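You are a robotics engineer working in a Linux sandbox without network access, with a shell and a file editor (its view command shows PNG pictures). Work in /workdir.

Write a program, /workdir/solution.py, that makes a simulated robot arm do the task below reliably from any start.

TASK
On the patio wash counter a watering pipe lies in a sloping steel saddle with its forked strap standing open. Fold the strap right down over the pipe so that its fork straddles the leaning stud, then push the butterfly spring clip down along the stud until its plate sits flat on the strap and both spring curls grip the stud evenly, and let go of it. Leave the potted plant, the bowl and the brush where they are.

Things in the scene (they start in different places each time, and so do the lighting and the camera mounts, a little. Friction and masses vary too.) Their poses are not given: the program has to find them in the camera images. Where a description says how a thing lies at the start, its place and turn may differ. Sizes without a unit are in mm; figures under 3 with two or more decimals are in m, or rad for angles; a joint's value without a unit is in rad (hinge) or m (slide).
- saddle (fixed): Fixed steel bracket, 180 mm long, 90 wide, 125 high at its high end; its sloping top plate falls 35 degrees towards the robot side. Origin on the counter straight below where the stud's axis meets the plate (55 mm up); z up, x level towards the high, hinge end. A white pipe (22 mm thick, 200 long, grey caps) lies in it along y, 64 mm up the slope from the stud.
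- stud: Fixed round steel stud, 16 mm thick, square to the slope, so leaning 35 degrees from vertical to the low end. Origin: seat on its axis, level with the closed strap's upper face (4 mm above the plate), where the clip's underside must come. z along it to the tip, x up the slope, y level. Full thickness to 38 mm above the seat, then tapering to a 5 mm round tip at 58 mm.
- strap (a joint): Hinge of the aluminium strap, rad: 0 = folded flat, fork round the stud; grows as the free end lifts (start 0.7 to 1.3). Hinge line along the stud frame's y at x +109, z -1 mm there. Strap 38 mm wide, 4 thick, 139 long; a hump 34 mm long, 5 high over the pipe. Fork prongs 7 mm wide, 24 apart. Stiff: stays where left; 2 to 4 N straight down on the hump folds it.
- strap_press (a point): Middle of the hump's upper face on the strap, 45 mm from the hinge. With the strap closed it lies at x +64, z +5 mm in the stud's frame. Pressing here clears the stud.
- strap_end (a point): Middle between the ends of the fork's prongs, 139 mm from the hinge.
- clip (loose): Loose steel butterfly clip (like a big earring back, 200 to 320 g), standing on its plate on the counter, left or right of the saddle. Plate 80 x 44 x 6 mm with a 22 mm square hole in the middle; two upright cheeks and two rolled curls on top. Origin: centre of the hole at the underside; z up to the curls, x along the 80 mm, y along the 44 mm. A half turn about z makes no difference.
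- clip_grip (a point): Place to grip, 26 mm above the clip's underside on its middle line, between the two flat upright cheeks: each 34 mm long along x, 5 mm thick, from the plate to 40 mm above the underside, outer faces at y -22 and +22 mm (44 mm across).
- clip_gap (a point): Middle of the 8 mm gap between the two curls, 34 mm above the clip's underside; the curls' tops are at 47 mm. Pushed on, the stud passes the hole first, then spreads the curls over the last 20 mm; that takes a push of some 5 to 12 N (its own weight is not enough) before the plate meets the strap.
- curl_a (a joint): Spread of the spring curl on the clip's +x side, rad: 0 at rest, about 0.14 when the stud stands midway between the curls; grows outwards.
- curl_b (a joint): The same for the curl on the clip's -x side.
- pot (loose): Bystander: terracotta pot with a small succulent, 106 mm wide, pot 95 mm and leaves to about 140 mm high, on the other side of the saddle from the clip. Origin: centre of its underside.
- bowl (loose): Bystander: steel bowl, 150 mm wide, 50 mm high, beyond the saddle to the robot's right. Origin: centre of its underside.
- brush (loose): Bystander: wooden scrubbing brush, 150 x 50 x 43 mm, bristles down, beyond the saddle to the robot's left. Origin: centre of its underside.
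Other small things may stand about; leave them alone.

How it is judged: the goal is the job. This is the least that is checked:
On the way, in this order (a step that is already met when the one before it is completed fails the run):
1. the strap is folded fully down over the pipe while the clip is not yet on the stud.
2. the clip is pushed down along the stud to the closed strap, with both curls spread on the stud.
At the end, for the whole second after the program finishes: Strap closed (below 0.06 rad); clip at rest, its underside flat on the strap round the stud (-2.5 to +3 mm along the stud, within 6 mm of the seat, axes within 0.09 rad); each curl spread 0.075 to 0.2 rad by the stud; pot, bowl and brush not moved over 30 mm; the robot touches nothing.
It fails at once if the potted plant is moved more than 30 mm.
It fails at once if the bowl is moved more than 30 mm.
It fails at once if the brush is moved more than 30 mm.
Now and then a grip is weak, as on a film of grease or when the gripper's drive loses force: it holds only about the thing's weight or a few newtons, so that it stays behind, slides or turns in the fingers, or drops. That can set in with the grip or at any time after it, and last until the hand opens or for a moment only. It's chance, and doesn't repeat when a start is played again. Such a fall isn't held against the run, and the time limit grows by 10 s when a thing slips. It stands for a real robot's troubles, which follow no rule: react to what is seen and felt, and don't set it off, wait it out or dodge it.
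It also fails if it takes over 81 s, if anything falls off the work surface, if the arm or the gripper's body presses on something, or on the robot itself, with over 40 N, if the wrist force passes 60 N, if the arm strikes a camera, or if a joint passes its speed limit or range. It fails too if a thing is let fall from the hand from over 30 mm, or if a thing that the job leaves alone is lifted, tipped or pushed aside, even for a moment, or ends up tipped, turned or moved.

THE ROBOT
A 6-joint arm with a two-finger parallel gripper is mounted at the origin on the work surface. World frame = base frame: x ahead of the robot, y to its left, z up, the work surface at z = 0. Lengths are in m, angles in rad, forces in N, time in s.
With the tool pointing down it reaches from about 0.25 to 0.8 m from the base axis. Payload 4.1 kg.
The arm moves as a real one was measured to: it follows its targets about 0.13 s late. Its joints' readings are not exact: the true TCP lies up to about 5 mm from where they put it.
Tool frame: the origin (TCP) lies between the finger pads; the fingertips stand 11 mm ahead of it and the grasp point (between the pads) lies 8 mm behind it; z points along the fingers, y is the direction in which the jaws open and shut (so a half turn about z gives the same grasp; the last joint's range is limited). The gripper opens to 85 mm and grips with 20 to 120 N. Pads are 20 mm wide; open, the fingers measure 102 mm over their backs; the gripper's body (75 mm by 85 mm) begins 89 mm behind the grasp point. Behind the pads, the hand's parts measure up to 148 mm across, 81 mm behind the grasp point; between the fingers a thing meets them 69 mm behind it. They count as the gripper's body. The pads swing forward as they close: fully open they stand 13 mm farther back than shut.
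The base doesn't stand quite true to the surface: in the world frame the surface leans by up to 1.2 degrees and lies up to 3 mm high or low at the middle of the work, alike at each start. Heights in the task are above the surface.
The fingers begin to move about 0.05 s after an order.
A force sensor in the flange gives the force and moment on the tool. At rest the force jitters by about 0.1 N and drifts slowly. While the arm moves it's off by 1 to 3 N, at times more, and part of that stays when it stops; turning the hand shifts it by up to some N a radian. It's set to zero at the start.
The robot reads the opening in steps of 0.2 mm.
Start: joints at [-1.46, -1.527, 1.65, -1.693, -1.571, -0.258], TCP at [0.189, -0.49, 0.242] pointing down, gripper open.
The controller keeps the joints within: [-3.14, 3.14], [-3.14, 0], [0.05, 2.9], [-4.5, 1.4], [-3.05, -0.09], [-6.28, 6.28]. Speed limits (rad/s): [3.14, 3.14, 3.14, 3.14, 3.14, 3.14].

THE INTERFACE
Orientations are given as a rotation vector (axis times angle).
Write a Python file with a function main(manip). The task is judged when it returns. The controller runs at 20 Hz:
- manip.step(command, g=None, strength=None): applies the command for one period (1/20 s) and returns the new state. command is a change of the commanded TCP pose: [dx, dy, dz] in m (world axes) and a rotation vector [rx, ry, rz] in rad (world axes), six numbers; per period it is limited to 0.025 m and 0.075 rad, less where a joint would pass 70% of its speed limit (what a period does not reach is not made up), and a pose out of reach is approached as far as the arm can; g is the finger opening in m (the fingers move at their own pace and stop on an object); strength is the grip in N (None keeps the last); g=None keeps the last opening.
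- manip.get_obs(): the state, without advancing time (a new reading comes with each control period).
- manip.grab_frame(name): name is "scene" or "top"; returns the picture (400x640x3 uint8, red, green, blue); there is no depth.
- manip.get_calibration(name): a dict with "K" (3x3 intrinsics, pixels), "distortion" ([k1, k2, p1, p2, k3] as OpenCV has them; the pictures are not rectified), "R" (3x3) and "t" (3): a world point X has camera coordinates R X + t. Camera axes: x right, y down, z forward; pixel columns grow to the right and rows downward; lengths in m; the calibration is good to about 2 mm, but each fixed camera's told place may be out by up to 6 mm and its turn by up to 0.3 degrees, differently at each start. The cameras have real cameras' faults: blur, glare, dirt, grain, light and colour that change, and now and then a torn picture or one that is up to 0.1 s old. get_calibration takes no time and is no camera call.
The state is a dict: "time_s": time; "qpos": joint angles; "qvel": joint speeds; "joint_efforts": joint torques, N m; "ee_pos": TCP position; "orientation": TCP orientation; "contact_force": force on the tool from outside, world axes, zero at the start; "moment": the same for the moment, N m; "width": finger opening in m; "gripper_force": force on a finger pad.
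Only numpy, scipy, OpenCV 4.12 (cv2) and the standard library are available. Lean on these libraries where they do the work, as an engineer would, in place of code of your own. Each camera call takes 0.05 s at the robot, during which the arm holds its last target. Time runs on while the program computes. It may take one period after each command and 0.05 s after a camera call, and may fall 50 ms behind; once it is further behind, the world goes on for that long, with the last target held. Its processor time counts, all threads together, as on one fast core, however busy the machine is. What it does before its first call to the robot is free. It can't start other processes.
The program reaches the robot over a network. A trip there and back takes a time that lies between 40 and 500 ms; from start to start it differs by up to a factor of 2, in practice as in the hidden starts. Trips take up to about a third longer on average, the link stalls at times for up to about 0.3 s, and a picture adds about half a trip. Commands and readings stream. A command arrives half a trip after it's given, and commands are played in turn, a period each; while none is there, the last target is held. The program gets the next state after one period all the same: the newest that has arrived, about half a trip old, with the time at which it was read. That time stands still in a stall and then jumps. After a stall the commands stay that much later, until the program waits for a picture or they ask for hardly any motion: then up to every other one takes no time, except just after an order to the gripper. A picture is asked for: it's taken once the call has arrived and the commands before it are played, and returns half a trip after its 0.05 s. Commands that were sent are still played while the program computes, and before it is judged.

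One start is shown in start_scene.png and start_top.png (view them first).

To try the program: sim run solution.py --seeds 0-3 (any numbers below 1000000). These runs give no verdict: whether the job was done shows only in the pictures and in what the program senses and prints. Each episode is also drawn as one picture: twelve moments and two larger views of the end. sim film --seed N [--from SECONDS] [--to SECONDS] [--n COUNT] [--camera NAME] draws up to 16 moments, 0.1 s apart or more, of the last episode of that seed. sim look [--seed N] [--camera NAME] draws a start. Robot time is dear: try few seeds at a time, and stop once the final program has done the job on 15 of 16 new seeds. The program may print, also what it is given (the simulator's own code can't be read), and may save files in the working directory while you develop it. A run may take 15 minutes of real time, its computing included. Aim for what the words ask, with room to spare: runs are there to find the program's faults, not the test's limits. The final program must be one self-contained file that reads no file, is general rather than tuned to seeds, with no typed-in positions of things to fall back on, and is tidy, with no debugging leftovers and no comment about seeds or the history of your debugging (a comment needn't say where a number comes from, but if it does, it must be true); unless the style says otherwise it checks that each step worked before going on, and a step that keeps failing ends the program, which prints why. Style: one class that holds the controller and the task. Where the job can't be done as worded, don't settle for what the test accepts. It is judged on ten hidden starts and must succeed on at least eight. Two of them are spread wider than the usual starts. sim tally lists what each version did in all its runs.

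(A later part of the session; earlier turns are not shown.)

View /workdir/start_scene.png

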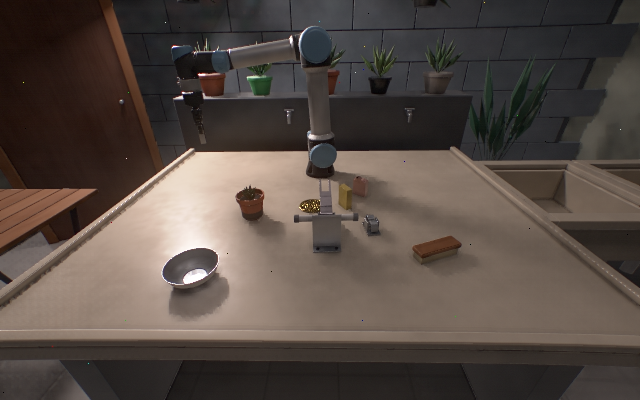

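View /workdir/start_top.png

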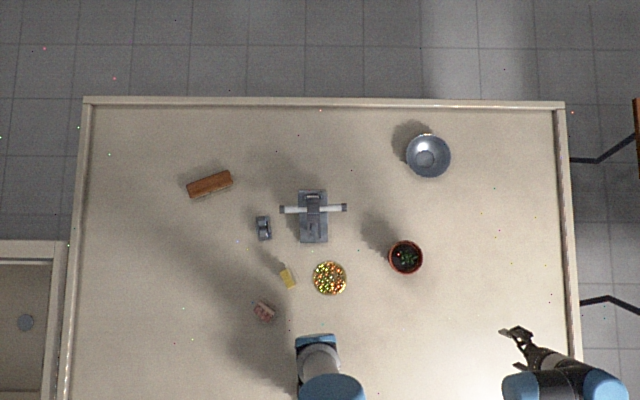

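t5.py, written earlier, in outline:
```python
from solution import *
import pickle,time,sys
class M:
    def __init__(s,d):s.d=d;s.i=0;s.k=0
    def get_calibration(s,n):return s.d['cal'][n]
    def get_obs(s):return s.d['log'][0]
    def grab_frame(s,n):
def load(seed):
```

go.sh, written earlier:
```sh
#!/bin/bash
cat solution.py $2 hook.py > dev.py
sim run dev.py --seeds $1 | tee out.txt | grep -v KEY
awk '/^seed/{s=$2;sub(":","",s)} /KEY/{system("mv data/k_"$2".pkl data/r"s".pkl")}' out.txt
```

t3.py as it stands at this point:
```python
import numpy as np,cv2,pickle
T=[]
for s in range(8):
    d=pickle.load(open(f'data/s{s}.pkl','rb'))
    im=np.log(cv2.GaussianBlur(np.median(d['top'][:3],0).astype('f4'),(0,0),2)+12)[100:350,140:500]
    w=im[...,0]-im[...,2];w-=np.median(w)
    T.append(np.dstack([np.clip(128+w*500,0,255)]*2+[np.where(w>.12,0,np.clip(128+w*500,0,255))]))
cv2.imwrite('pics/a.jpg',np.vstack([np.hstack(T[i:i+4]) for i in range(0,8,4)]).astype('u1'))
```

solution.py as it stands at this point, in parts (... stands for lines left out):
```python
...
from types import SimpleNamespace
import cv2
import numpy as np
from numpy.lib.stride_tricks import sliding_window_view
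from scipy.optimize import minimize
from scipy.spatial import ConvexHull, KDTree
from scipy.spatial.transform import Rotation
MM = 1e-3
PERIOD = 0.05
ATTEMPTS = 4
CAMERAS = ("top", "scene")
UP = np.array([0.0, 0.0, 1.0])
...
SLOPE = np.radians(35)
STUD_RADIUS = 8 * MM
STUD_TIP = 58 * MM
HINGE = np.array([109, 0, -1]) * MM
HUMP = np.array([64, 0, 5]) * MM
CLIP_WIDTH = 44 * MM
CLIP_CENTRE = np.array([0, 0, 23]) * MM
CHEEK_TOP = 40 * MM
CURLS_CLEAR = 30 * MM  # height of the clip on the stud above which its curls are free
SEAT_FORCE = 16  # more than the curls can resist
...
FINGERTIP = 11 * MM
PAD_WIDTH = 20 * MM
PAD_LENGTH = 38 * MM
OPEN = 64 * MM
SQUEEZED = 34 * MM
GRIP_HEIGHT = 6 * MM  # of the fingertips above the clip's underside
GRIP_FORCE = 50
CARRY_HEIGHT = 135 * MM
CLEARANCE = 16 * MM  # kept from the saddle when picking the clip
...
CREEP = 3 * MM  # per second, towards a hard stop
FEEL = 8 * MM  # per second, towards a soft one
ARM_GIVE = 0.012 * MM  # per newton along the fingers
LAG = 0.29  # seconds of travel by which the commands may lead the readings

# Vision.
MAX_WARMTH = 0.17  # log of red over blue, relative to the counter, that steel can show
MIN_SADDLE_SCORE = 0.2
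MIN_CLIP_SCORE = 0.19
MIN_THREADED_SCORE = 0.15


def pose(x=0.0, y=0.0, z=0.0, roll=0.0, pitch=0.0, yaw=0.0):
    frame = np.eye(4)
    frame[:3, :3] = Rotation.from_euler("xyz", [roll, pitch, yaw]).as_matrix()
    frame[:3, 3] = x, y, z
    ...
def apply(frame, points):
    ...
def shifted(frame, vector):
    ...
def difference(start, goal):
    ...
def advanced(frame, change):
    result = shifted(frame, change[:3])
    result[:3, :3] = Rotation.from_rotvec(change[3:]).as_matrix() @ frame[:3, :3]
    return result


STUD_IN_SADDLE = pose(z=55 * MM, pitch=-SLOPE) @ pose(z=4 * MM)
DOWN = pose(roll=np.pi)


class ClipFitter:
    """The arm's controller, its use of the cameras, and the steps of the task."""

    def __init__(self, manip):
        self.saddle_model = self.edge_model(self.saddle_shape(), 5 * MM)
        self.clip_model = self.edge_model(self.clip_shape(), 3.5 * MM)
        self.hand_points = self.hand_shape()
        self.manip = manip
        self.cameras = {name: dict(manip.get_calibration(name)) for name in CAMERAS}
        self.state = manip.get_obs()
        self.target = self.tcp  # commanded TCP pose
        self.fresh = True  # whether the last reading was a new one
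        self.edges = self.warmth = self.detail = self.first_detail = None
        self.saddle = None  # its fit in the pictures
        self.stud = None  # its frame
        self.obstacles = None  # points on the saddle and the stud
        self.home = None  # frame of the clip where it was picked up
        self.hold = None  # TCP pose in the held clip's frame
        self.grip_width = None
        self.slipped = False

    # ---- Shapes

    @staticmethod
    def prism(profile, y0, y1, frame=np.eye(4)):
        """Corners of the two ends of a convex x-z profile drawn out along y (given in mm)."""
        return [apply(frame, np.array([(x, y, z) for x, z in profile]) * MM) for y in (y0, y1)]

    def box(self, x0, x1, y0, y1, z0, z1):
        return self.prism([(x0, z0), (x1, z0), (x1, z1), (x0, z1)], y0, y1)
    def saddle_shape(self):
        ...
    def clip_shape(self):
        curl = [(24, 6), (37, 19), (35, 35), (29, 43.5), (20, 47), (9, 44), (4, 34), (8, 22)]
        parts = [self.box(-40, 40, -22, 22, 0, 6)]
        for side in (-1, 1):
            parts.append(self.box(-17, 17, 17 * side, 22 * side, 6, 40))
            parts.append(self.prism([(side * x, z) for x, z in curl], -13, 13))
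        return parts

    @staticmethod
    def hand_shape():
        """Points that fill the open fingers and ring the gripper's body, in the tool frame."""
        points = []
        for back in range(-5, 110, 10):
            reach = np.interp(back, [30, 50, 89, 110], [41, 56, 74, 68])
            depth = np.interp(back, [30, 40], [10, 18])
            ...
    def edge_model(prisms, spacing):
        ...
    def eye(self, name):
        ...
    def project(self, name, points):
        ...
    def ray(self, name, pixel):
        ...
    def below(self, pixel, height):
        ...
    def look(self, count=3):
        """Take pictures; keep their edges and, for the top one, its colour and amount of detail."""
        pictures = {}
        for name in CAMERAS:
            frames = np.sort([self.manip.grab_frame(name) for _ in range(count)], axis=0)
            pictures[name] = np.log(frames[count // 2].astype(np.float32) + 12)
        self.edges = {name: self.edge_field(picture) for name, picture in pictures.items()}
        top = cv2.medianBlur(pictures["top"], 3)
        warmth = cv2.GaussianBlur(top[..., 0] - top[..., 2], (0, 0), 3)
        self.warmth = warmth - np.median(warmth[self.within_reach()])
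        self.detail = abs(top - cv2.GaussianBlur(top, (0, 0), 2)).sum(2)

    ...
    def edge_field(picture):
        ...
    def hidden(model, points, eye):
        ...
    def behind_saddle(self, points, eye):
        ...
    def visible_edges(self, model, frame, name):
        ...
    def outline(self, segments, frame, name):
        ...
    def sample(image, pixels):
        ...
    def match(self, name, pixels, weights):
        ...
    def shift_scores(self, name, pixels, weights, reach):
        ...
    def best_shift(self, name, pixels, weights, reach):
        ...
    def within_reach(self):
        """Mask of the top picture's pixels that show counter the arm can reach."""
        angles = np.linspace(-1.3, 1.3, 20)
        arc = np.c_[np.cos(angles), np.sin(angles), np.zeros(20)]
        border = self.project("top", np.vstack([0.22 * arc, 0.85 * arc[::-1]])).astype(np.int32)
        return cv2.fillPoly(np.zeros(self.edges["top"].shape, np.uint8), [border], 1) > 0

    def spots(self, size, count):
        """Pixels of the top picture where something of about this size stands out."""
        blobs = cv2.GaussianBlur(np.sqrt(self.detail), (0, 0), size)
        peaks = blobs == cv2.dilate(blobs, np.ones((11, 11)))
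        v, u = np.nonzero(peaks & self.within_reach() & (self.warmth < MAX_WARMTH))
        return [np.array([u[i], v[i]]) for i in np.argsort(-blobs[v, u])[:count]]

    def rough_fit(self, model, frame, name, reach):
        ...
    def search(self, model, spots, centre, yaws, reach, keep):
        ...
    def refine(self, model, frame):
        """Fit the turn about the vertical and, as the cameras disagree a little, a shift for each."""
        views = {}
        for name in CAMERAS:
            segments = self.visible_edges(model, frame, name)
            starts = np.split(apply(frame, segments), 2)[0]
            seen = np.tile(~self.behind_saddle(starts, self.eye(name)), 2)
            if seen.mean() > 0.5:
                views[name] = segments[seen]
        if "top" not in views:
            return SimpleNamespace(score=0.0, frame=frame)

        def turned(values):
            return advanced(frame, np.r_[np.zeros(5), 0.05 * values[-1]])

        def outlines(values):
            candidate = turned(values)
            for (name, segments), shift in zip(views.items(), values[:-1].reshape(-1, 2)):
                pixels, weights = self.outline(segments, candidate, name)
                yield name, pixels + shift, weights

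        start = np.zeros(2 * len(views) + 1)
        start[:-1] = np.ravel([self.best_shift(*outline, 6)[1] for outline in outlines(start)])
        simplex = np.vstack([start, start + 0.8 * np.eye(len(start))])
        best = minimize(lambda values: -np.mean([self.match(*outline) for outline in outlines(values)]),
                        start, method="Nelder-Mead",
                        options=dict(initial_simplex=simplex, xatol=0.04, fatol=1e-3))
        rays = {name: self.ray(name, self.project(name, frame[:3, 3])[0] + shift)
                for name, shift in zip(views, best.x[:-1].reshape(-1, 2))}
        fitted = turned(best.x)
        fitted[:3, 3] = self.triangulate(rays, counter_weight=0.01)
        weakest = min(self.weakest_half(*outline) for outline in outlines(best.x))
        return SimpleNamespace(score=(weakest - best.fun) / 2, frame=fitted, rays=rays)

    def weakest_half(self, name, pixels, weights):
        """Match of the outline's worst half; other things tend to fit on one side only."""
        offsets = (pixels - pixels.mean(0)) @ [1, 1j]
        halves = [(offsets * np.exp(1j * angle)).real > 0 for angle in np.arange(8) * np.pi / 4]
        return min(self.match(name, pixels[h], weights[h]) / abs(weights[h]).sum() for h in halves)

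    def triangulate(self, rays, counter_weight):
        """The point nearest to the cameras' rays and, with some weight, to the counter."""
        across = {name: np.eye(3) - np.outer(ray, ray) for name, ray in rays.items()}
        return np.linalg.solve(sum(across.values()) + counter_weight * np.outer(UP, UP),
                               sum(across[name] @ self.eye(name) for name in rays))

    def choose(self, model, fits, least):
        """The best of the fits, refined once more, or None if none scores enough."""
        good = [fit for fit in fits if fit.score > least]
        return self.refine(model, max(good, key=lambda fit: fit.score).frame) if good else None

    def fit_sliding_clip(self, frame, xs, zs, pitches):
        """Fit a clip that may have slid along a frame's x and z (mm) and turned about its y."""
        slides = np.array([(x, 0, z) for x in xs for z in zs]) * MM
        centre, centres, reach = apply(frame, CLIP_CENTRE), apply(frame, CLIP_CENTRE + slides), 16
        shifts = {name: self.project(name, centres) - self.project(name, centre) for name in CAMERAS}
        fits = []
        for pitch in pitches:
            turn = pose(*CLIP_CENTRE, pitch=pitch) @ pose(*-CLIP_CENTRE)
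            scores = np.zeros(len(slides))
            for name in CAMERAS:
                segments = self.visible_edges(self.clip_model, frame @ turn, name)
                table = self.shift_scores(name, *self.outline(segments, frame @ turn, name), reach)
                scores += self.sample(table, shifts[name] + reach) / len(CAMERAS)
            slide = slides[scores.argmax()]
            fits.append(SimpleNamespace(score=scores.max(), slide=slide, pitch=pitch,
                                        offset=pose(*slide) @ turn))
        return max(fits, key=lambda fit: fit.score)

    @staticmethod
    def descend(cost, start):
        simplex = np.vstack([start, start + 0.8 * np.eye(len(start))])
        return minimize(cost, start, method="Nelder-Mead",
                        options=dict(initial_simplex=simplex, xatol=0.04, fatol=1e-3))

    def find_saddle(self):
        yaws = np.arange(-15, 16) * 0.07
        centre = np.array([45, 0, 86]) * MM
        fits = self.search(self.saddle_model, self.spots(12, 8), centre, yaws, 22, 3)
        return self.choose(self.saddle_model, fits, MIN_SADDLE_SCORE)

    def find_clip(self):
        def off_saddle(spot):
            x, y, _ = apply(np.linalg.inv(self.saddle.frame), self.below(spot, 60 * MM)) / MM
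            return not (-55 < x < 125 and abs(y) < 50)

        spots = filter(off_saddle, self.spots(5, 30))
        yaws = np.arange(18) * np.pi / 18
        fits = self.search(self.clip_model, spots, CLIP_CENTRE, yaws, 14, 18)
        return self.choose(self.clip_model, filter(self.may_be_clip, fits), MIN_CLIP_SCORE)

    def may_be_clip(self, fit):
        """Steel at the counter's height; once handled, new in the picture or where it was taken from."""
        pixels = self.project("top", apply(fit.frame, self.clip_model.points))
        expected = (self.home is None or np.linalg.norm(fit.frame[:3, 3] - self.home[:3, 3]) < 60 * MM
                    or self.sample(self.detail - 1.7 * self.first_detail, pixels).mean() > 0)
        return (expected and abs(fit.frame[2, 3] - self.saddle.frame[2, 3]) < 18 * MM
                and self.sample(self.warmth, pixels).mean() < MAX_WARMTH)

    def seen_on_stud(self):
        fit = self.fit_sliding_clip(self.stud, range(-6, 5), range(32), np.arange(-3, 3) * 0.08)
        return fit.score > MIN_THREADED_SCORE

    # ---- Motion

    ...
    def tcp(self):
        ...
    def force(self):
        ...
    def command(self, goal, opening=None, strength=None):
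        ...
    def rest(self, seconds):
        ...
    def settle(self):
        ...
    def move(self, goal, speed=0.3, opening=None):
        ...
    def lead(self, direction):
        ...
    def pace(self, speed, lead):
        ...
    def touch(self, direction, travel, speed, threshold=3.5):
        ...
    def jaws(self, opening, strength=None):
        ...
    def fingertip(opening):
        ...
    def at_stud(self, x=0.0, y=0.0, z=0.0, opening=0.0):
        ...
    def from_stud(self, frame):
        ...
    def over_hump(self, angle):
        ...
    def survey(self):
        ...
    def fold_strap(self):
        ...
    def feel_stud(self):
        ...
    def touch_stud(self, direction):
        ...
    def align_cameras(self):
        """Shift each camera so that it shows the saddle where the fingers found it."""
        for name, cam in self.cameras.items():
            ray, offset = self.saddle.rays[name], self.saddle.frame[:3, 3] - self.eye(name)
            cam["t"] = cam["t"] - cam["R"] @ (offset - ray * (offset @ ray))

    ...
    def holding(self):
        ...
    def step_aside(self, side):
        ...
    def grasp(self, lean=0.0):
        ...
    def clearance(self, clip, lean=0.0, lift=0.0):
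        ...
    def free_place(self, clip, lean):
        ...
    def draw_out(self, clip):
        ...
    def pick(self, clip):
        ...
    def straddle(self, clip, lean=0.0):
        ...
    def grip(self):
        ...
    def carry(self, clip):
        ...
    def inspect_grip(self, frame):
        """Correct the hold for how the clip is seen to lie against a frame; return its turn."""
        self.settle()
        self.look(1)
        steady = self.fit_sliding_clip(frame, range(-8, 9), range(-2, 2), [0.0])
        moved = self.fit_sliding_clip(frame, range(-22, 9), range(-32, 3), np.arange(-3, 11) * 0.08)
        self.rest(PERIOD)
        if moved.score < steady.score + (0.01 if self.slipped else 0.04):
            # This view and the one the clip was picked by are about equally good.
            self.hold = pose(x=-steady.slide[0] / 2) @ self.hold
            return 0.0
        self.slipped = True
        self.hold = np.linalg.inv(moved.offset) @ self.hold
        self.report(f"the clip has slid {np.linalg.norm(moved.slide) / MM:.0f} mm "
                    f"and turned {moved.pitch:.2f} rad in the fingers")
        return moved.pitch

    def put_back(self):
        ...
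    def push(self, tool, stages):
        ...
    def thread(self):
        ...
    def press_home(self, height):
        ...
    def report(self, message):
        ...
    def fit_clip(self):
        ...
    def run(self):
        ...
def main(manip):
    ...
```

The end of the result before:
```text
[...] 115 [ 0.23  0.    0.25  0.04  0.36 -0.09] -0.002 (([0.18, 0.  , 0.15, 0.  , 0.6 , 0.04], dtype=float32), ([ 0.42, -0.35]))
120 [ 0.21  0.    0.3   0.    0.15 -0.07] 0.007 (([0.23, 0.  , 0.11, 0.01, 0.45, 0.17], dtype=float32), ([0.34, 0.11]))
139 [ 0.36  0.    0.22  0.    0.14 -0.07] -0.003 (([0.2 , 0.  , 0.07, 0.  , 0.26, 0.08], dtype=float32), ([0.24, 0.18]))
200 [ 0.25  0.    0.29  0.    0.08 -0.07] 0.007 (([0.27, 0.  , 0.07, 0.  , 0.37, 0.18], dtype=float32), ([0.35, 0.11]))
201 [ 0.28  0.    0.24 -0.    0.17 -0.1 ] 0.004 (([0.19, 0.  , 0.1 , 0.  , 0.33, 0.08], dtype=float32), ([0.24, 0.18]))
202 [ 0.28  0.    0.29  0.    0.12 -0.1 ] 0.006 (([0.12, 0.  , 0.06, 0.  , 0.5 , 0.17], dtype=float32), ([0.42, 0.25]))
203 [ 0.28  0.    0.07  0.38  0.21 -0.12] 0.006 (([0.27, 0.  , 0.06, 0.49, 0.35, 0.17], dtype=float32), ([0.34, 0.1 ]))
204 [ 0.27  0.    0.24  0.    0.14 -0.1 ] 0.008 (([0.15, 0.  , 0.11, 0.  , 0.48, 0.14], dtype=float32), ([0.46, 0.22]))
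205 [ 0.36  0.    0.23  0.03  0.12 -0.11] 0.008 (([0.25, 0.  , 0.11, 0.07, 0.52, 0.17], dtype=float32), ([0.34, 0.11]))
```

```bash
cd /workdir; python3 - <<'E'
s=open('solution.py').read()
def sub(a,b,new):
    global s
    i=s.index(a);j=s.index(b,i);s=s[:i]+new+s[j:]
def rep(a,b):
    global s
    assert a in s,a
    s=s.replace(a,b)
sub('        rays = {name: self.ray(','    def weakest_half','''        rays, scores = {}, []
        for (name, *outline), shift in zip(outlines(best.x), best.x[:-1].reshape(-1, 2)):
            match = self.match(name, *outline)
            scores.append((match + self.weakest_half(name, *outline)) / 2)
            if name == "top" or match > MIN_MATCH:
                rays[name] = self.ray(name, self.project(name, frame[:3, 3])[0] + shift)
        fitted = turned(best.x)
        fitted[:3, 3] = self.triangulate(rays, counter_weight=0.01)
        # Glare can blind either camera, so the better view counts for more.
        return SimpleNamespace(score=0.7 * max(scores) + 0.3 * min(scores), frame=fitted, rays=rays)

''')
sub('        return np.linalg.solve(sum(across','    def choose','''        counter = np.zeros(3) if self.stud is None else self.saddle.frame[:3, 3]
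        level = counter_weight * np.outer(UP, UP)
        return np.linalg.solve(sum(across.values()) + level,
                               sum(across[name] @ self.eye(name) for name in rays) + level @ counter)

''')
sub('        return self.choose(self.clip_model, filter','    def seen_on_stud','''        fits = [fit for fit in fits if fit.score > MIN_CLIP_SCORE]
        for fit in fits:
            fit.score -= self.doubt(fit.frame)
        return self.choose(self.clip_model, fits, MIN_CLIP_SCORE)

    def distance_from(self, parts, frame):
        """Distance of each pixel of the top picture from some convex parts placed at a frame."""
        mask = np.ones(self.detail.shape, np.uint8)
        for corners in parts:
            pixels = np.rint(self.project("top", apply(frame, np.vstack(corners)))).astype(np.int32)
            cv2.fillConvexPoly(mask, cv2.convexHull(pixels), 0)
        return cv2.distanceTransform(mask, cv2.DIST_L2, 3)

    def doubt(self, clip):
        """What speaks against the clip being here: it is steel, and stands alone on the counter.

        Once handled, it is also either new in the picture or near where it was taken from.
        """
        distance = self.distance_from([self.clip_model.points], clip)
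        inside = distance == 0
        if not inside.any() or abs(clip[2, 3] - self.saddle.frame[2, 3]) > 18 * MM:
            return np.inf
        detail = self.detail[inside].mean()
        if (self.home is not None and np.linalg.norm(clip[:3, 3] - self.home[:3, 3]) > 60 * MM
                and detail < 1.7 * self.first_detail[inside].mean()):
            return np.inf
        off_saddle = self.distance_from(self.saddle_shape(), self.saddle.frame) > 3
        clutter = (self.detail * off_saddle)[(distance > 2) & (distance < 8)].mean() / detail
        return 0.3 * max(clutter - 0.2, 0) + max(self.warmth[inside].mean(), 0)

''')
rep('MIN_CLIP_SCORE = 0.19','MIN_CLIP_SCORE = 0.15');rep('MIN_SADDLE_SCORE =','MIN_MATCH = 0.17  # for a view to count as showing a thing\nMIN_SADDLE_SCORE =')
rep('''        for name, cam in self.cameras.items():
            ray, offset = self.saddle.rays[name], self''','''        for name, ray in self.saddle.rays.items():
            cam, offset = self.cameras[name], self''')
open('solution.py','w').write(s)
E
cat > t14.py <<'E'
from t5 import *
np.set_printoptions(precision=3,suppress=True)
ch=ClipFitter.choose
def f(s,m,fits,l): s.fits=list(fits);return ch(s,m,s.fits,l)
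ClipFitter.choose=f
for s in sys.argv[1:]:
    d,m,r=load(s);L=d['log'];o=[s]
    for m.k in sorted({f[0] for f in d['frames']}):
        if m.k==0 or L[m.k-1]['width']>.05:
            r.look();c=r.find_clip()
            o+=['|',c and (round(float(max(f.score for f in r.fits)),2),c.frame[:3,3],len(c.rays)),'F',max([0]+[round(float(f.score),2) for f in r.fits if not c or np.linalg.norm(f.frame[:3,3]-c.frame[:3,3])>.03])]
            if m.k==0 and c:r.home=c.frame
        elif L[m.k-1]['width']>.04:
            r.look(1);above=r.stud@pose(z=.09)
            a=r.fit_sliding_clip(above,range(-8,9),range(-2,2),[0]);b=r.fit_sliding_clip(above, range(-22, 9), range(-32, 3), np.arange(-3, 11) * 0.08)
            o+=['| hand',round(a.score,2),round(b.score-a.score,3)]
    print(*o)
E
export OMP_NUM_THREADS=1; (python3 t14.py $(seq 0 10) >a.txt & python3 t14.py $(seq 11 20) >b.txt & python3 t14.py 115 120 139 $(seq 200 205) >c.txt; wait); cat a.txt b.txt c.txt | sed 's/array//g'
```

```text
0 | (0.28, ([ 0.512,  0.322, -0.002]), 2) F 0 | hand 0.17 0.001
1 | (0.34, ([ 0.431, -0.302,  0.005]), 2) F 0.04 | hand 0.25 0.0
2 | (0.3, ([ 0.453, -0.217,  0.005]), 2) F 0 | hand 0.1 0.074 | None F 0.1
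3 | (0.3, ([ 0.438,  0.333, -0.002]), 2) F 0.07 | hand 0.21 0.021
4 | (0.33, ([0.446, 0.4  , 0.002]), 2) F 0.04 | (0.35, ([0.445, 0.397, 0.002]), 2) F 0.09 | hand 0.19 0.028
5 | (0.27, ([0.38 , 0.355, 0.002]), 2) F 0.09 | hand 0.17 0.0 | None F 0
6 | (0.27, ([ 0.413, -0.287,  0.007]), 2) F 0.01 | hand 0.17 0.0 | None F 0
7 | (0.34, ([ 0.442, -0.185,  0.008]), 2) F 0 | hand 0.24 0.004 | (0.16, ([ 0.219, -0.038,  0.003]), 1) F 0.09
8 | (0.33, ([ 0.416,  0.239, -0.002]), 2) F 0.06 | hand 0.18 0.01 | None F 0
9 | (0.35, ([ 0.493, -0.26 ,  0.002]), 2) F 0 | hand 0.17 0.001 | None F 0
10 | (0.35, ([0.376, 0.31 , 0.001]), 2) F 0.04 | hand 0.24 0.004 | None F 0
11 | (0.27, ([0.408, 0.306, 0.003]), 2) F 0.08 | (0.28, ([0.409, 0.306, 0.003]), 2) F 0.14 | hand 0.27 0.003 | None F 0
12 | (0.29, ([ 0.56 , -0.33 ,  0.006]), 2) F 0 | hand 0.17 0.004 | None F 0
13 | (0.27, ([ 0.5  ,  0.39 , -0.002]), 2) F 0.07 | (0.24, ([ 0.489,  0.156, -0.   ]), 2) F 0 | hand 0.19 0.005 | None F 0
14 | (0.31, ([ 0.569, -0.188,  0.004]), 2) F 0 | hand 0.19 0.0 | None F 0
15 | (0.28, ([ 0.449,  0.226, -0.   ]), 2) F 0.06 | hand 0.21 0.0 | None F 0.02 | None F 0.07
16 | (0.36, ([ 0.531, -0.316,  0.005]), 2) F 0 | hand 0.24 0.004 | (0.21, ([ 0.296, -0.127,  0.006]), 2) F 0 | hand 0.21 0.005 | None F 0
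17 | (0.29, ([ 0.397, -0.361,  0.007]), 2) F 0.01 | hand 0.23 0.003 | None F 0.11
18 | (0.3, ([ 0.397, -0.272,  0.006]), 2) F 0.07 | hand 0.15 0.08 | (0.29, ([ 0.389, -0.271,  0.005]), 2) F 0.12 | hand 0.21 0.0
19 | (0.31, ([ 0.465, -0.128,  0.005]), 2) F 0.09 | hand 0.15 0.092 | (0.32, ([ 0.461, -0.119,  0.005]), 2) F 0.14 | hand 0.23 0.0
20 | (0.28, ([ 0.396, -0.159,  0.005]), 2) F 0.04 | hand 0.22 0.014 | None F 0.1
115 | (0.24, ([ 0.52 ,  0.218, -0.002]), 2) F 0.01 | hand 0.18 0.003 | None F 0.12
120 | (0.27, ([ 0.435, -0.24 ,  0.007]), 2) F 0.06 | (0.27, ([ 0.434, -0.24 ,  0.007]), 2) F 0 | hand 0.16 0.009
139 | (0.32, ([ 0.489,  0.179, -0.003]), 2) F 0.08 | hand 0.21 0.0 | None F 0.11
200 | (0.27, ([ 0.496, -0.394,  0.006]), 2) F 0.07 | hand 0.19 0.0 | None F 0.14
201 | (0.26, ([ 0.578, -0.203,  0.004]), 2) F 0.06 | hand 0.22 0.005 | None F 0.15
202 | (0.27, ([ 0.483, -0.314,  0.006]), 2) F 0 | hand 0.1 0.001 | None F 0.09
203 | (0.21, ([ 0.41 , -0.18 ,  0.003]), 1) F 0.17 | (0.21, ([ 0.41 , -0.18 ,  0.003]), 1) F 0.06 | (0.2, ([ 0.41 , -0.18 ,  0.003]), 1) F 0.17 | (0.21, ([ 0.41 , -0.18 ,  0.003]), 1) F 0.06 | (0.21, ([ 0.41 , -0.18 ,  0.003]), 1) F 0.16 | (0.21, ([ 0.41 , -0.18 ,  0.003]), 1) F 0.07
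Traceback (most recent call last):
  File "/workdir/t14.py", line 11, in <module>
    o+=['|',c and (round(float(max(f.score for f in r.fits)),2),c.frame[:3,3],len(c.rays)),'F',max([0]+[round(float(f.score),2) for f in r.fits if not c or np.linalg.norm(f.frame[:3,3]-c.frame[:3,3])>.03])]
                                                                                  ^^^^^^
AttributeError: 'types.SimpleNamespace' object has no attribute 'rays'
```

```bash
cd /workdir; python3 - <<'E'
s=open('solution.py').read()
def sub(a,b,new):
    global s
    i=s.index(a);j=s.index(b,i);s=s[:i]+new+s[j:]
def rep(a,b):
    global s
    assert a in s,a
    s=s.replace(a,b)
sub('        good = [fit for','    def fit_sliding','''        best = max(fits, key=lambda fit: fit.score, default=None)
        if best is None or best.score < least:
            return None
        best = self.refine(model, best.frame)
        return best if best.score > least else None

''')
rep('''        if not inside.any() or abs(clip[2, 3] - self.saddle.frame[2, 3]) > 18 * MM:
''','''        off_saddle = self.distance_from(self.saddle_shape(), self.saddle.frame) > 3
        if ((inside & off_saddle).sum() <= 0.65 * inside.sum() or np.hypot(*clip[:2, 3]) < 0.25
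                or abs(clip[2, 3] - self.saddle.frame[2, 3]) > 18 * MM):
''')
rep('''        off_saddle = self.distance_from(self.saddle_shape(), self.saddle.frame) > 3
        clutter''','        clutter')
rep('''            # This view and the one the clip was picked by are about equally good.
            self.hold = pose(x=-steady.slide[0] / 2) @ self.hold
''','''            if steady.score > MIN_SLIDING_SCORE:
                # This view and the one the clip was picked by are about equally good.
                self.hold = pose(x=-steady.slide[0] / 2) @ self.hold
''')
rep('if moved.score < steady.score + (0.01 if self.slipped else 0.04):','if moved.score < max(steady.score + (0.01 if self.slipped else 0.045), MIN_SLIDING_SCORE):')
s=s.replace('MIN_THREADED_SCORE','MIN_SLIDING_SCORE').replace('MIN_CLIP_SCORE = 0.15','MIN_CLIP_SCORE = 0.16')
open('solution.py','w').write(s)
t=open('t14.py').read().replace("max([0]+[round(float(f.score),2) for","max([(0,)]+[(round(float(f.score),2),*f.frame[:2,3].round(2).tolist()) for");open('t14.py','w').write(t)
E
export OMP_NUM_THREADS=1; (python3 t14.py 7 11 13 16 19 >a.txt & python3 t14.py 115 139 200 201 >b.txt & python3 t14.py 202 203 204 205 >c.txt; wait); cat a.txt b.txt c.txt | sed 's/array//g'; ./go.sh 203
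```

```text
7 | (0.34, ([ 0.442, -0.185,  0.008]), 2) F (0,) | hand 0.24 0.004 | None F (0.09, 0.68, -0.37)
11 | (0.27, ([0.408, 0.306, 0.003]), 2) F (0.08, 0.35, 0.11) | (0.28, ([0.409, 0.306, 0.003]), 2) F (0,) | hand 0.27 0.003 | None F (0,)
13 | (0.27, ([ 0.5  ,  0.39 , -0.002]), 2) F (0.07, 0.66, -0.32) | (0.24, ([ 0.489,  0.156, -0.   ]), 2) F (0,) | hand 0.19 0.005 | None F (0,)
16 | (0.36, ([ 0.531, -0.316,  0.005]), 2) F (0,) | hand 0.24 0.004 | (0.21, ([ 0.296, -0.127,  0.006]), 2) F (0,) | hand 0.21 0.005 | None F (0,)
19 | (0.31, ([ 0.465, -0.128,  0.005]), 2) F (0.09, 0.69, -0.33) | hand 0.15 0.092 | (0.32, ([ 0.461, -0.119,  0.005]), 2) F (0.14, 0.11, 0.32) | hand 0.23 0.0
115 | (0.24, ([ 0.52 ,  0.218, -0.002]), 2) F (0.01, 0.42, -0.35) | hand 0.18 0.003 | None F (0,)
139 | (0.32, ([ 0.489,  0.179, -0.003]), 2) F (0.08, 0.24, 0.19) | hand 0.21 0.0 | None F (0.11, 0.11, 0.31)
200 | (0.27, ([ 0.496, -0.394,  0.006]), 2) F (0.07, 0.67, -0.34) | hand 0.19 0.0 | None F (0.14, 0.11, 0.3)
201 | (0.26, ([ 0.578, -0.203,  0.004]), 2) F (0.06, 0.79, -0.31) | hand 0.22 0.005 | None F (0.15, 0.12, 0.3)
202 | (0.27, ([ 0.483, -0.314,  0.006]), 2) F (0,) | hand 0.1 0.001 | None F (0,)
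203 | (0.21, ([ 0.41 , -0.18 ,  0.003]), 1) F (0.08, 0.64, -0.3) | (0.21, ([ 0.41 , -0.18 ,  0.003]), 1) F (0.06, 0.09, 0.32) | (0.2, ([ 0.41 , -0.18 ,  0.003]), 1) F (0.17, 0.2, -0.41) | (0.21, ([ 0.41 , -0.18 ,  0.003]), 1) F (0.06, 0.09, 0.32) | (0.21, ([ 0.41 , -0.18 ,  0.003]), 1) F (0.16, 0.2, -0.41) | (0.21, ([ 0.41 , -0.18 ,  0.003]), 1) F (0.07, 0.09, 0.32)
204 | (0.25, ([ 0.448, -0.231,  0.007]), 2) F (0,) | hand 0.18 0.012 | None F (0.08, 0.13, 0.33)
205 | (0.33, ([ 0.47 , -0.131,  0.007]), 2) F (0.09, 0.65, -0.33) | hand 0.22 0.0 | (0.17, ([0.107, 0.318, 0.004]), 1) F (-0.0, 0.16, 0.25)
seed 203: ran (51.59 s, 1.79 s of it while the program computed)
  peaks (forces smoothed over 0.04 s; joint_speed as a share of its limit): {'wrist_N': 22.9, 'joint_speed': 0.47}
  printed:
     12.7 s  strap folded to its stop
     20.1 s  stud found by touch
      #saddle 0.46 [0.5711 0.0507 0.003 ] err [ 3.  -2.7  3.8]
      #clip (0.22, array([ 0.4103, -0.1797,  0.003 ]), ['top'])
      #counter err 3.8
      #push xy [-0.3  0.1] 1.0 True False
     41.8 s  clip pushed down to the strap
      #push xy [0.3 0. ] 0.1 True False
     45.2 s  clip felt 0.1 mm above the seat
     46.2 s  done
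seed 203 drawn, picture: /workdir/pics/film_40_203.png
1 run
```

```bash
cd /workdir; python3 - <<'E'
s=open('solution.py').read()
def rep(a,b):
    global s
    assert a in s,a
    s=s.replace(a,b)
rep('''        """Mask of the top picture's pixels that show counter the arm can reach."""
        angles = np.linspace(-1.3, 1.3, 20)
''','''        """Mask of the top picture: the sector of counter within reach, up to the parked arm."""
        bearing = np.arctan2(self.target[1, 3], self.target[0, 3])
        angles = np.copysign(1, bearing) * np.linspace(-1.3, abs(bearing) - 0.1, 20)
''')
rep('''        self.warmth = warmth - np.median(warmth[self.within_reach()])''','''        self.searched = self.within_reach()
        self.warmth = warmth - np.median(warmth[self.searched])''')
rep('peaks & self.within_reach()','peaks & self.searched')
rep('self.edges = self.warmth =','self.edges = self.searched = self.warmth =')
open('solution.py','w').write(s)
E
export OMP_NUM_THREADS=1; (python3 t14.py $(seq 0 10) >a.txt & python3 t14.py $(seq 11 20) >b.txt & python3 t14.py 115 120 139 $(seq 200 205) >c.txt; wait); cat a.txt b.txt c.txt | sed 's/array//g' | cut -c1-170; md5sum solution.py; sim run solution.py --seeds 300-307 | grep -v "printed"
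```

```text
0 | (0.28, ([ 0.512,  0.322, -0.002]), 2) F (0,) | hand 0.17 0.001
1 | (0.34, ([ 0.431, -0.302,  0.005]), 2) F (0.04, 0.72, -0.32) | hand 0.25 0.0
2 | (0.3, ([ 0.453, -0.217,  0.005]), 2) F (0,) | hand 0.1 0.074 | None F (0,)
3 | (0.3, ([ 0.438,  0.333, -0.002]), 2) F (0.07, 0.68, -0.33) | hand 0.21 0.021
4 | (0.33, ([0.446, 0.4  , 0.002]), 2) F (0.02, 0.51, -0.24) | (0.35, ([0.445, 0.397, 0.002]), 2) F (0.09, 0.18, 0.21) | hand 0.19 0.028
5 | (0.27, ([0.38 , 0.355, 0.002]), 2) F (0.09, 0.65, -0.29) | hand 0.17 0.0 | None F (0,)
6 | (0.27, ([ 0.413, -0.287,  0.007]), 2) F (0.01, 0.47, 0.26) | hand 0.17 0.0 | None F (0,)
7 | (0.34, ([ 0.442, -0.185,  0.008]), 2) F (0,) | hand 0.24 0.004 | None F (0.09, 0.68, -0.37)
8 | (0.33, ([ 0.416,  0.239, -0.002]), 2) F (0.06, 0.63, -0.35) | hand 0.18 0.01 | None F (0,)
9 | (0.35, ([ 0.493, -0.26 ,  0.002]), 2) F (0,) | hand 0.17 0.001 | None F (0,)
10 | (0.35, ([0.376, 0.31 , 0.001]), 2) F (0.04, 0.65, -0.28) | hand 0.24 0.004 | None F (0,)
11 | (0.27, ([0.408, 0.306, 0.003]), 2) F (0.08, 0.35, 0.11) | (0.28, ([0.409, 0.306, 0.003]), 2) F (0,) | hand 0.27 0.003 | None F (0,)
12 | (0.29, ([ 0.56 , -0.33 ,  0.006]), 2) F (0,) | hand 0.17 0.004 | None F (0,)
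13 | (0.27, ([ 0.5  ,  0.39 , -0.002]), 2) F (0.07, 0.66, -0.32) | (0.24, ([ 0.489,  0.156, -0.   ]), 2) F (0,) | hand 0.19 0.005 | None F (0,)
14 | (0.31, ([ 0.569, -0.188,  0.004]), 2) F (0.0, 0.44, 0.26) | hand 0.19 0.0 | None F (0,)
15 | (0.28, ([ 0.449,  0.226, -0.   ]), 2) F (0.06, 0.6, -0.3) | hand 0.21 0.0 | None F (0.02, 0.23, 0.18) | None F (0,)
16 | (0.36, ([ 0.531, -0.316,  0.005]), 2) F (0,) | hand 0.24 0.004 | (0.21, ([ 0.296, -0.127,  0.006]), 2) F (0,) | hand 0.21 0.005 | None F (0,)
17 | (0.29, ([ 0.397, -0.361,  0.007]), 2) F (0.01, 0.68, -0.37) | hand 0.23 0.003 | None F (0.11, 0.67, -0.35)
18 | (0.3, ([ 0.397, -0.272,  0.006]), 2) F (0.07, 0.68, -0.32) | hand 0.15 0.08 | (0.29, ([ 0.389, -0.271,  0.005]), 2) F (0.12, 0.12, 0.32) | hand 0.21 0.0
19 | (0.31, ([ 0.465, -0.128,  0.005]), 2) F (0.09, 0.69, -0.33) | hand 0.15 0.092 | (0.32, ([ 0.461, -0.119,  0.005]), 2) F (0.14, 0.11, 0.32) | hand 0.23 0.0
20 | (0.28, ([ 0.396, -0.159,  0.005]), 2) F (0.04, 0.6, -0.29) | hand 0.22 0.014 | None F (0.1, 0.11, 0.3)
115 | (0.24, ([ 0.52 ,  0.218, -0.002]), 2) F (0.01, 0.42, -0.35) | hand 0.18 0.003 | None F (0,)
120 | (0.27, ([ 0.435, -0.24 ,  0.007]), 2) F (0.06, 0.64, -0.35) | (0.27, ([ 0.434, -0.24 ,  0.007]), 2) F (0,) | hand 0.16 0.009
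139 | (0.32, ([ 0.489,  0.179, -0.003]), 2) F (0.08, 0.24, 0.19) | hand 0.21 0.0 | None F (0.11, 0.11, 0.31)
200 | (0.27, ([ 0.496, -0.394,  0.006]), 2) F (0.07, 0.67, -0.34) | hand 0.19 0.0 | None F (0.14, 0.11, 0.3)
201 | (0.26, ([ 0.578, -0.203,  0.004]), 2) F (0.06, 0.79, -0.31) | hand 0.22 0.005 | None F (0.15, 0.12, 0.3)
202 | (0.27, ([ 0.483, -0.314,  0.006]), 2) F (0,) | hand 0.1 0.001 | None F (0,)
203 | (0.21, ([ 0.41 , -0.18 ,  0.003]), 1) F (0.07, 0.64, -0.3) | hand 0.19 0.003 | None F (0.07, 0.09, 0.32)
204 | (0.25, ([ 0.448, -0.231,  0.007]), 2) F (0,) | hand 0.18 0.012 | None F (0.08, 0.13, 0.33)
205 | (0.33, ([ 0.47 , -0.131,  0.007]), 2) F (0.09, 0.65, -0.33) | hand 0.22 0.0 | (0.17, ([0.107, 0.318, 0.004]), 1) F (-0.0, 0.16, 0.25)
f1a868ae1e8f1416a0fad2a3e76028c7  solution.py
seed 300: ran (54.83 s, 2.0 s of it while the program computed)
  peaks (forces smoothed over 0.04 s; joint_speed as a share of its limit): {'wrist_N': 34.24, 'joint_speed': 0.44}
     13.1 s  strap folded to its stop
     21.3 s  stud found by touch
     48.4 s  clip pushed down to the strap
     52.2 s  clip felt -0.0 mm above the seat
     53.4 s  done
seed 301: ran (49.13 s, 2.02 s of it while the program computed)
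  peaks (forces smoothed over 0.04 s; joint_speed as a share of its limit): {'wrist_N': 27.67, 'joint_speed': 0.37}
     13.0 s  strap folded to its stop
     20.8 s  stud found by touch
     43.2 s  clip pushed down to the strap
     46.7 s  clip felt 0.3 mm above the seat
     47.7 s  done
seed 302: ran (49.96 s, 2.12 s of it while the program computed)
  peaks (forces smoothed over 0.04 s; joint_speed as a share of its limit): {'wrist_N': 30.64, 'joint_speed': 0.4}
     12.0 s  strap folded to its stop
     20.1 s  stud found by touch
     44.0 s  clip pushed down to the strap
     47.5 s  clip felt 0.1 mm above the seat
     48.5 s  done
seed 303: ran (54.15 s, 1.78 s of it while the program computed)
  peaks (forces smoothed over 0.04 s; joint_speed as a share of its limit): {'wrist_N': 25.14, 'joint_speed': 0.47}
     12.6 s  strap folded to its stop
     20.9 s  stud found by touch
     44.1 s  clip on the stud, but not yet down
     51.7 s  clip felt -0.1 mm above the seat
     52.7 s  done
seed 304: ran (50.68 s, 1.83 s of it while the program computed)
  peaks (forces smoothed over 0.04 s; joint_speed as a share of its limit): {'wrist_N': 24.33, 'joint_speed': 0.47}
     13.7 s  strap folded to its stop
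     21.6 s  stud found by touch
     44.9 s  clip pushed down to the strap
     48.3 s  clip felt 0.2 mm above the seat
     49.3 s  done
seed 305: ran (52.13 s, 1.7 s of it while the program computed)
  peaks (forces smoothed over 0.04 s; joint_speed as a share of its limit): {'wrist_N': 28.19, 'joint_speed': 0.46}
     14.5 s  strap folded to its stop
     22.3 s  stud found by touch
     45.9 s  clip pushed down to the strap
     49.6 s  clip felt 0.1 mm above the seat
     50.7 s  done
seed 306: ran (59.13 s, 1.58 s of it while the program computed)
  peaks (forces smoothed over 0.04 s; joint_speed as a share of its limit): {'wrist_N': 33.9, 'joint_speed': 0.52}
     13.5 s  strap folded to its stop
     21.8 s  stud found by touch
     32.7 s  clip drawn away from the saddle
     53.1 s  clip pushed down to the strap
     56.6 s  clip felt 0.1 mm above the seat
     57.7 s  done
seed 307: ran (51.19 s, 1.64 s of it while the program computed)
  peaks (forces smoothed over 0.04 s; joint_speed as a share of its limit): {'wrist_N': 25.81, 'joint_speed': 0.36}
     12.6 s  strap folded to its stop
     20.0 s  stud found by touch
     29.6 s  the grip is weak
     45.3 s  clip pushed down to the strap
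     48.8 s  clip felt 0.4 mm above the seat
     49.8 s  done
seed 300 drawn, picture: /workdir/pics/film_48_300.png
seed 301 drawn, picture: /workdir/pics/film_48_301.png
seed 302 drawn, picture: /workdir/pics/film_48_302.png
seed 303 drawn, picture: /workdir/pics/film_48_303.png
seed 304 drawn, picture: /workdir/pics/film_48_304.png
seed 305 drawn, picture: /workdir/pics/film_48_305.png
seed 306 drawn, picture: /workdir/pics/film_48_306.png
seed 307 drawn, picture: /workdir/pics/film_48_307.png
8 run
```

```bash
cd /workdir; sed -i "s/            r.look();c=r.find_clip()/            r.target=L[max(m.k-1,0)]['target'];r.look();c=r.find_clip()/" t14.py; OMP_NUM_THREADS=1 python3 t14.py 18 19 201 205 | sed 's/array//g'; md5sum solution.py; sim run solution.py --seeds 308-315 | grep -v "printed"; sim tally
python3 - <<'E'
import cv2,glob,numpy as np
T=[]
for s in range(300,316):
    im=cv2.imread(glob.glob(f'pics/film_*_{s}.png')[0])
    T.append(np.hstack([im[800:1030,150:460],im[830:1060,810:990]]))
cv2.imwrite('pics/a.jpg',np.vstack([np.hstack(T[i:i+4]) for i in range(0,16,4)]))
E
```

View /workdir/pics/a.jpg

```text
18 | (0.3, ([ 0.397, -0.272,  0.006]), 2) F (0.07, 0.68, -0.32) | hand 0.15 0.08 | (0.29, ([ 0.389, -0.271,  0.005]), 2) F (0,) | hand 0.21 0.0
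19 | (0.31, ([ 0.465, -0.128,  0.005]), 2) F (0.09, 0.69, -0.33) | hand 0.15 0.092 | (0.32, ([ 0.461, -0.119,  0.005]), 2) F (0,) | hand 0.23 0.0
201 | (0.26, ([ 0.578, -0.203,  0.004]), 2) F (0.06, 0.79, -0.31) | hand 0.22 0.005 | None F (0.11, 0.66, -0.36)
205 | (0.33, ([ 0.47 , -0.131,  0.007]), 2) F (0.09, 0.65, -0.33) | hand 0.22 0.0 | None F (0,)
f1a868ae1e8f1416a0fad2a3e76028c7  solution.py
seed 308: ran (50.86 s, 2.2 s of it while the program computed)
  peaks (forces smoothed over 0.04 s; joint_speed as a share of its limit): {'wrist_N': 33.39, 'joint_speed': 0.45}
     13.3 s  strap folded to its stop
     21.5 s  stud found by touch
     44.4 s  clip pushed down to the strap
     48.3 s  clip felt 0.1 mm above the seat
     49.4 s  done
seed 309: ran (50.17 s, 1.77 s of it while the program computed)
  peaks (forces smoothed over 0.04 s; joint_speed as a share of its limit): {'wrist_N': 24.27, 'joint_speed': 0.39}
     11.4 s  strap folded to its stop
     20.2 s  stud found by touch
     43.9 s  clip pushed down to the strap
     47.8 s  clip felt 0.1 mm above the seat
     48.7 s  done
seed 310: ran (50.48 s, 1.77 s of it while the program computed)
  peaks (forces smoothed over 0.04 s; joint_speed as a share of its limit): {'wrist_N': 25.58, 'joint_speed': 0.46}
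     13.7 s  strap folded to its stop
     22.3 s  stud found by touch
     44.7 s  clip pushed down to the strap
     48.1 s  clip felt 0.1 mm above the seat
     49.1 s  done
seed 311: ran (53.06 s, 2.09 s of it while the program computed)
  peaks (forces smoothed over 0.04 s; joint_speed as a share of its limit): {'wrist_N': 27.92, 'joint_speed': 0.45}
     13.8 s  strap folded to its stop
     22.2 s  stud found by touch
     46.8 s  clip pushed down to the strap
     50.6 s  clip felt 0.2 mm above the seat
     51.6 s  done
seed 312: ran (51.37 s, 1.82 s of it while the program computed)
  peaks (forces smoothed over 0.04 s; joint_speed as a share of its limit): {'wrist_N': 30.48, 'joint_speed': 0.47}
     14.3 s  strap folded to its stop
     21.9 s  stud found by touch
     45.1 s  clip pushed down to the strap
     49.0 s  clip felt -0.2 mm above the seat
     50.0 s  done
seed 313: ran (46.88 s, 1.84 s of it while the program computed)
  peaks (forces smoothed over 0.04 s; joint_speed as a share of its limit): {'wrist_N': 24.74, 'joint_speed': 0.46}
     12.5 s  strap folded to its stop
     19.7 s  stud found by touch
     41.0 s  clip pushed down to the strap
     44.5 s  clip felt 0.0 mm above the seat
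     45.5 s  done
seed 314: ran (48.73 s, 1.79 s of it while the program computed)
  peaks (forces smoothed over 0.04 s; joint_speed as a share of its limit): {'wrist_N': 30.29, 'joint_speed': 0.45}
     13.4 s  strap folded to its stop
     21.1 s  stud found by touch
     42.9 s  clip pushed down to the strap
     46.3 s  clip felt 0.2 mm above the seat
     47.3 s  done
seed 315: ran (49.99 s, 1.99 s of it while the program computed)
  peaks (forces smoothed over 0.04 s; joint_speed as a share of its limit): {'wrist_N': 27.69, 'joint_speed': 0.41}
     13.3 s  strap folded to its stop
     21.0 s  stud found by touch
     43.7 s  clip pushed down to the strap
     47.4 s  clip felt 0.1 mm above the seat
     48.5 s  done
seed 308 drawn, picture: /workdir/pics/film_56_308.png
seed 309 drawn, picture: /workdir/pics/film_56_309.png
seed 310 drawn, picture: /workdir/pics/film_56_310.png
seed 311 drawn, picture: /workdir/pics/film_56_311.png
seed 312 drawn, picture: /workdir/pics/film_56_312.png
seed 313 drawn, picture: /workdir/pics/film_56_313.png
seed 314 drawn, picture: /workdir/pics/film_56_314.png
seed 315 drawn, picture: /workdir/pics/film_56_315.png
8 run
versions 1-7: 23 runs
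version 8, dev.py: 1 runs, on seeds 14; peak wrist force 33 N, highest fall 0 mm, largest shift of a thing to be left alone 0 mm
version 9, dev.py: 1 runs, on seeds 15; peak wrist force 28 N, highest fall 3 mm, largest shift of a thing to be left alone 0 mm
version 10, dev.py: 1 runs, on seeds 16; peak wrist force 24 N, highest fall 22 mm, largest shift of a thing to be left alone 4 mm
version 11, dev.py: 2 runs, on seeds 115,139; peak wrist force 28 N, highest fall 1 mm, largest shift of a thing to be left alone 0 mm
version 12, dev.py: 1 runs, on seeds 17; peak wrist force 26 N, highest fall 0 mm, largest shift of a thing to be left alone 0 mm
version 13, dev.py: 1 runs, on seeds 18; peak wrist force 25 N, highest fall 2 mm, largest shift of a thing to be left alone 0 mm
version 14, dev.py: 1 runs, on seeds 19; peak wrist force 25 N, highest fall 10 mm, largest shift of a thing to be left alone 0 mm
version 15, dev.py: 1 runs, on seeds 20; peak wrist force 28 N, highest fall 0 mm, largest shift of a thing to be left alone 0 mm
version 16, dev.py: 1 runs, on seeds 120; peak wrist force 29 N, highest fall 0 mm, largest shift of a thing to be left alone 0 mm
version 17, dev.py: 6 runs, on seeds 200-205; peak wrist force 34 N, highest fall 0 mm, largest shift of a thing to be left alone 0 mm
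version 18, dev.py: 1 runs, on seeds 203; peak wrist force 23 N, highest fall 0 mm, largest shift of a thing to be left alone 0 mm
version 19, solution.py as it stands: 16 runs, on seeds 300-315; peak wrist force 34 N, highest fall 1 mm, largest shift of a thing to be left alone 0 mm
```

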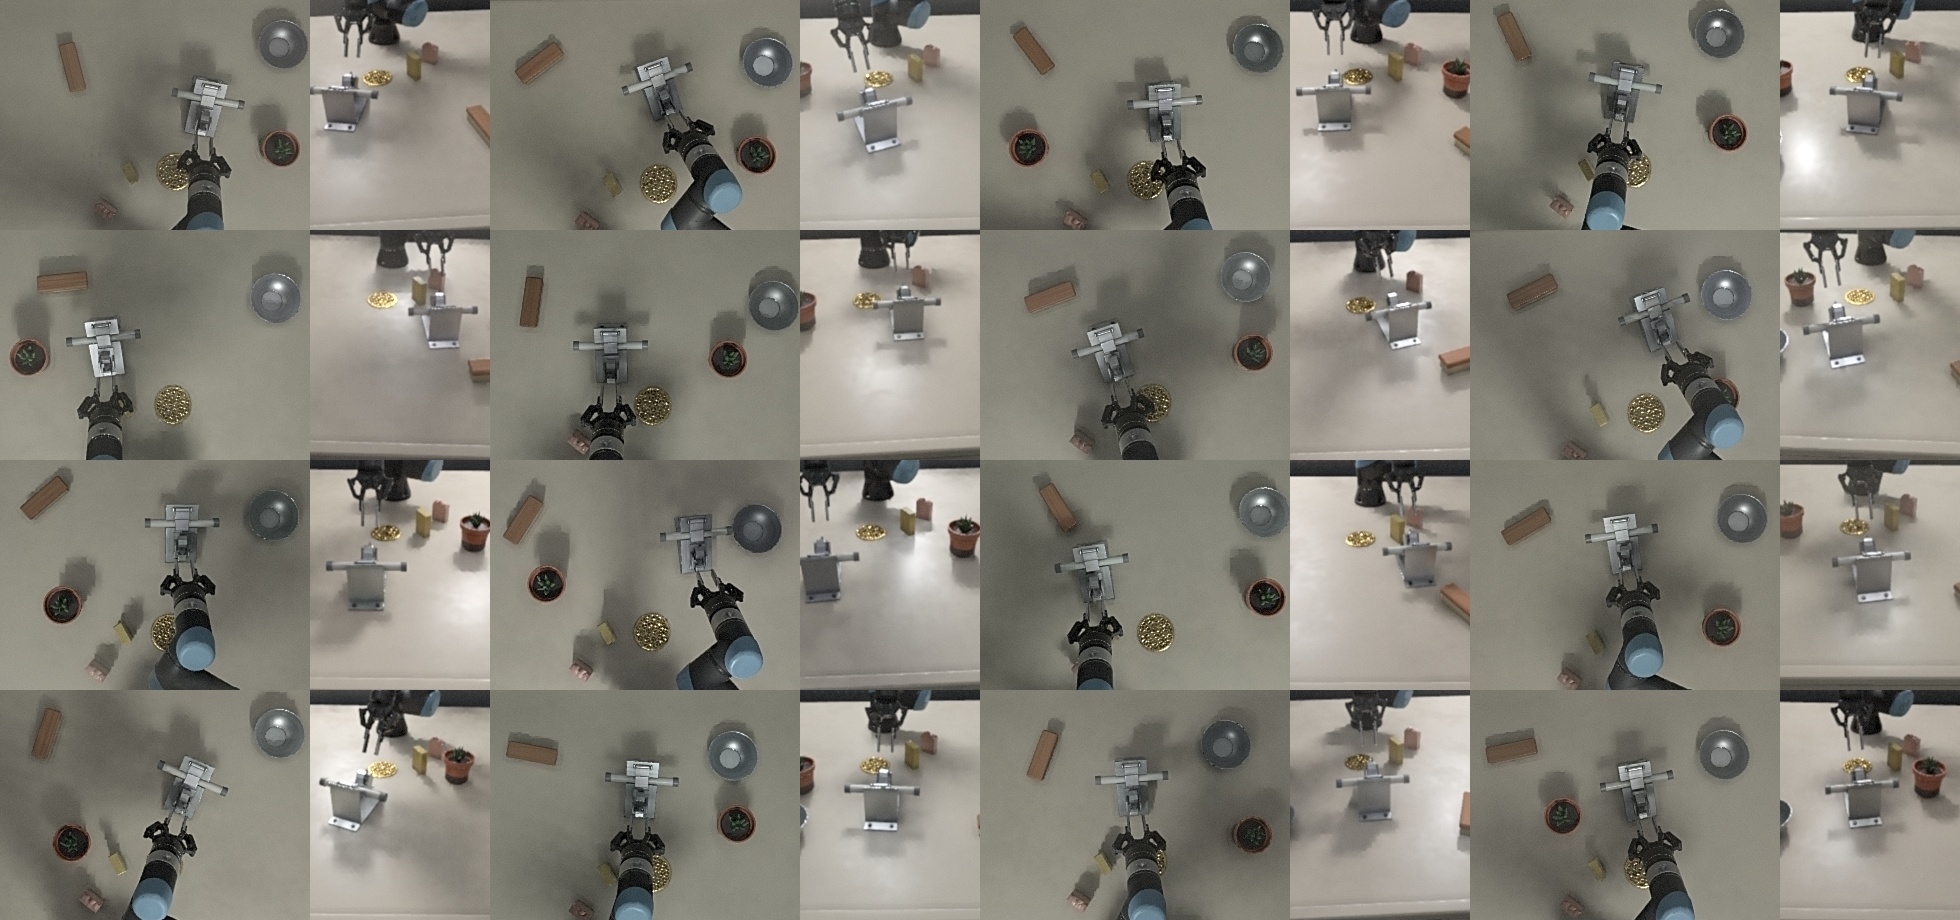

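```bash
cd /workdir; grep -nE "seed|pickle|open\(|self\.fits|print\(|TODO|debug|^class " solution.py; for n in $(grep -oE "def [a-z_]+" solution.py | cut -c5-) $(grep -oE "^[A-Z_]+ =" solution.py | tr -d ' ='); do [ $(grep -cw $n solution.py) -lt 2 ] && echo "used once: $n"; done; md5sum solution.py; wc -l solution.py
```

```text
91:class ClipFitter:
809:        print(f"{self.state['time_s']:5.1f} s  {message}")
used once: __init__
used once: descend
used once: main
f1a868ae1e8f1416a0fad2a3e76028c7  solution.py
845 solution.py
```

```bash
cd /workdir; cp solution.py data/tested.py; python3 - <<'E'
s=open('solution.py').read()
i=s.index('    @staticmethod\n    def descend');j=s.index('    def find_saddle')
open('solution.py','w').write(s[:i]+s[j:])
E
diff data/tested.py solution.py; OMP_NUM_THREADS=1 python3 t14.py 205
```

```text
378,383d377
<     @staticmethod
<     def descend(cost, start):
<         simplex = np.vstack([start, start + 0.8 * np.eye(len(start))])
<         return minimize(cost, start, method="Nelder-Mead",
<                         options=dict(initial_simplex=simplex, xatol=0.04, fatol=1e-3))
< 
205 | (0.33, array([ 0.47 , -0.131,  0.007]), 2) F (0.09, 0.65, -0.33) | hand 0.22 0.0 | None F (0,)
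```

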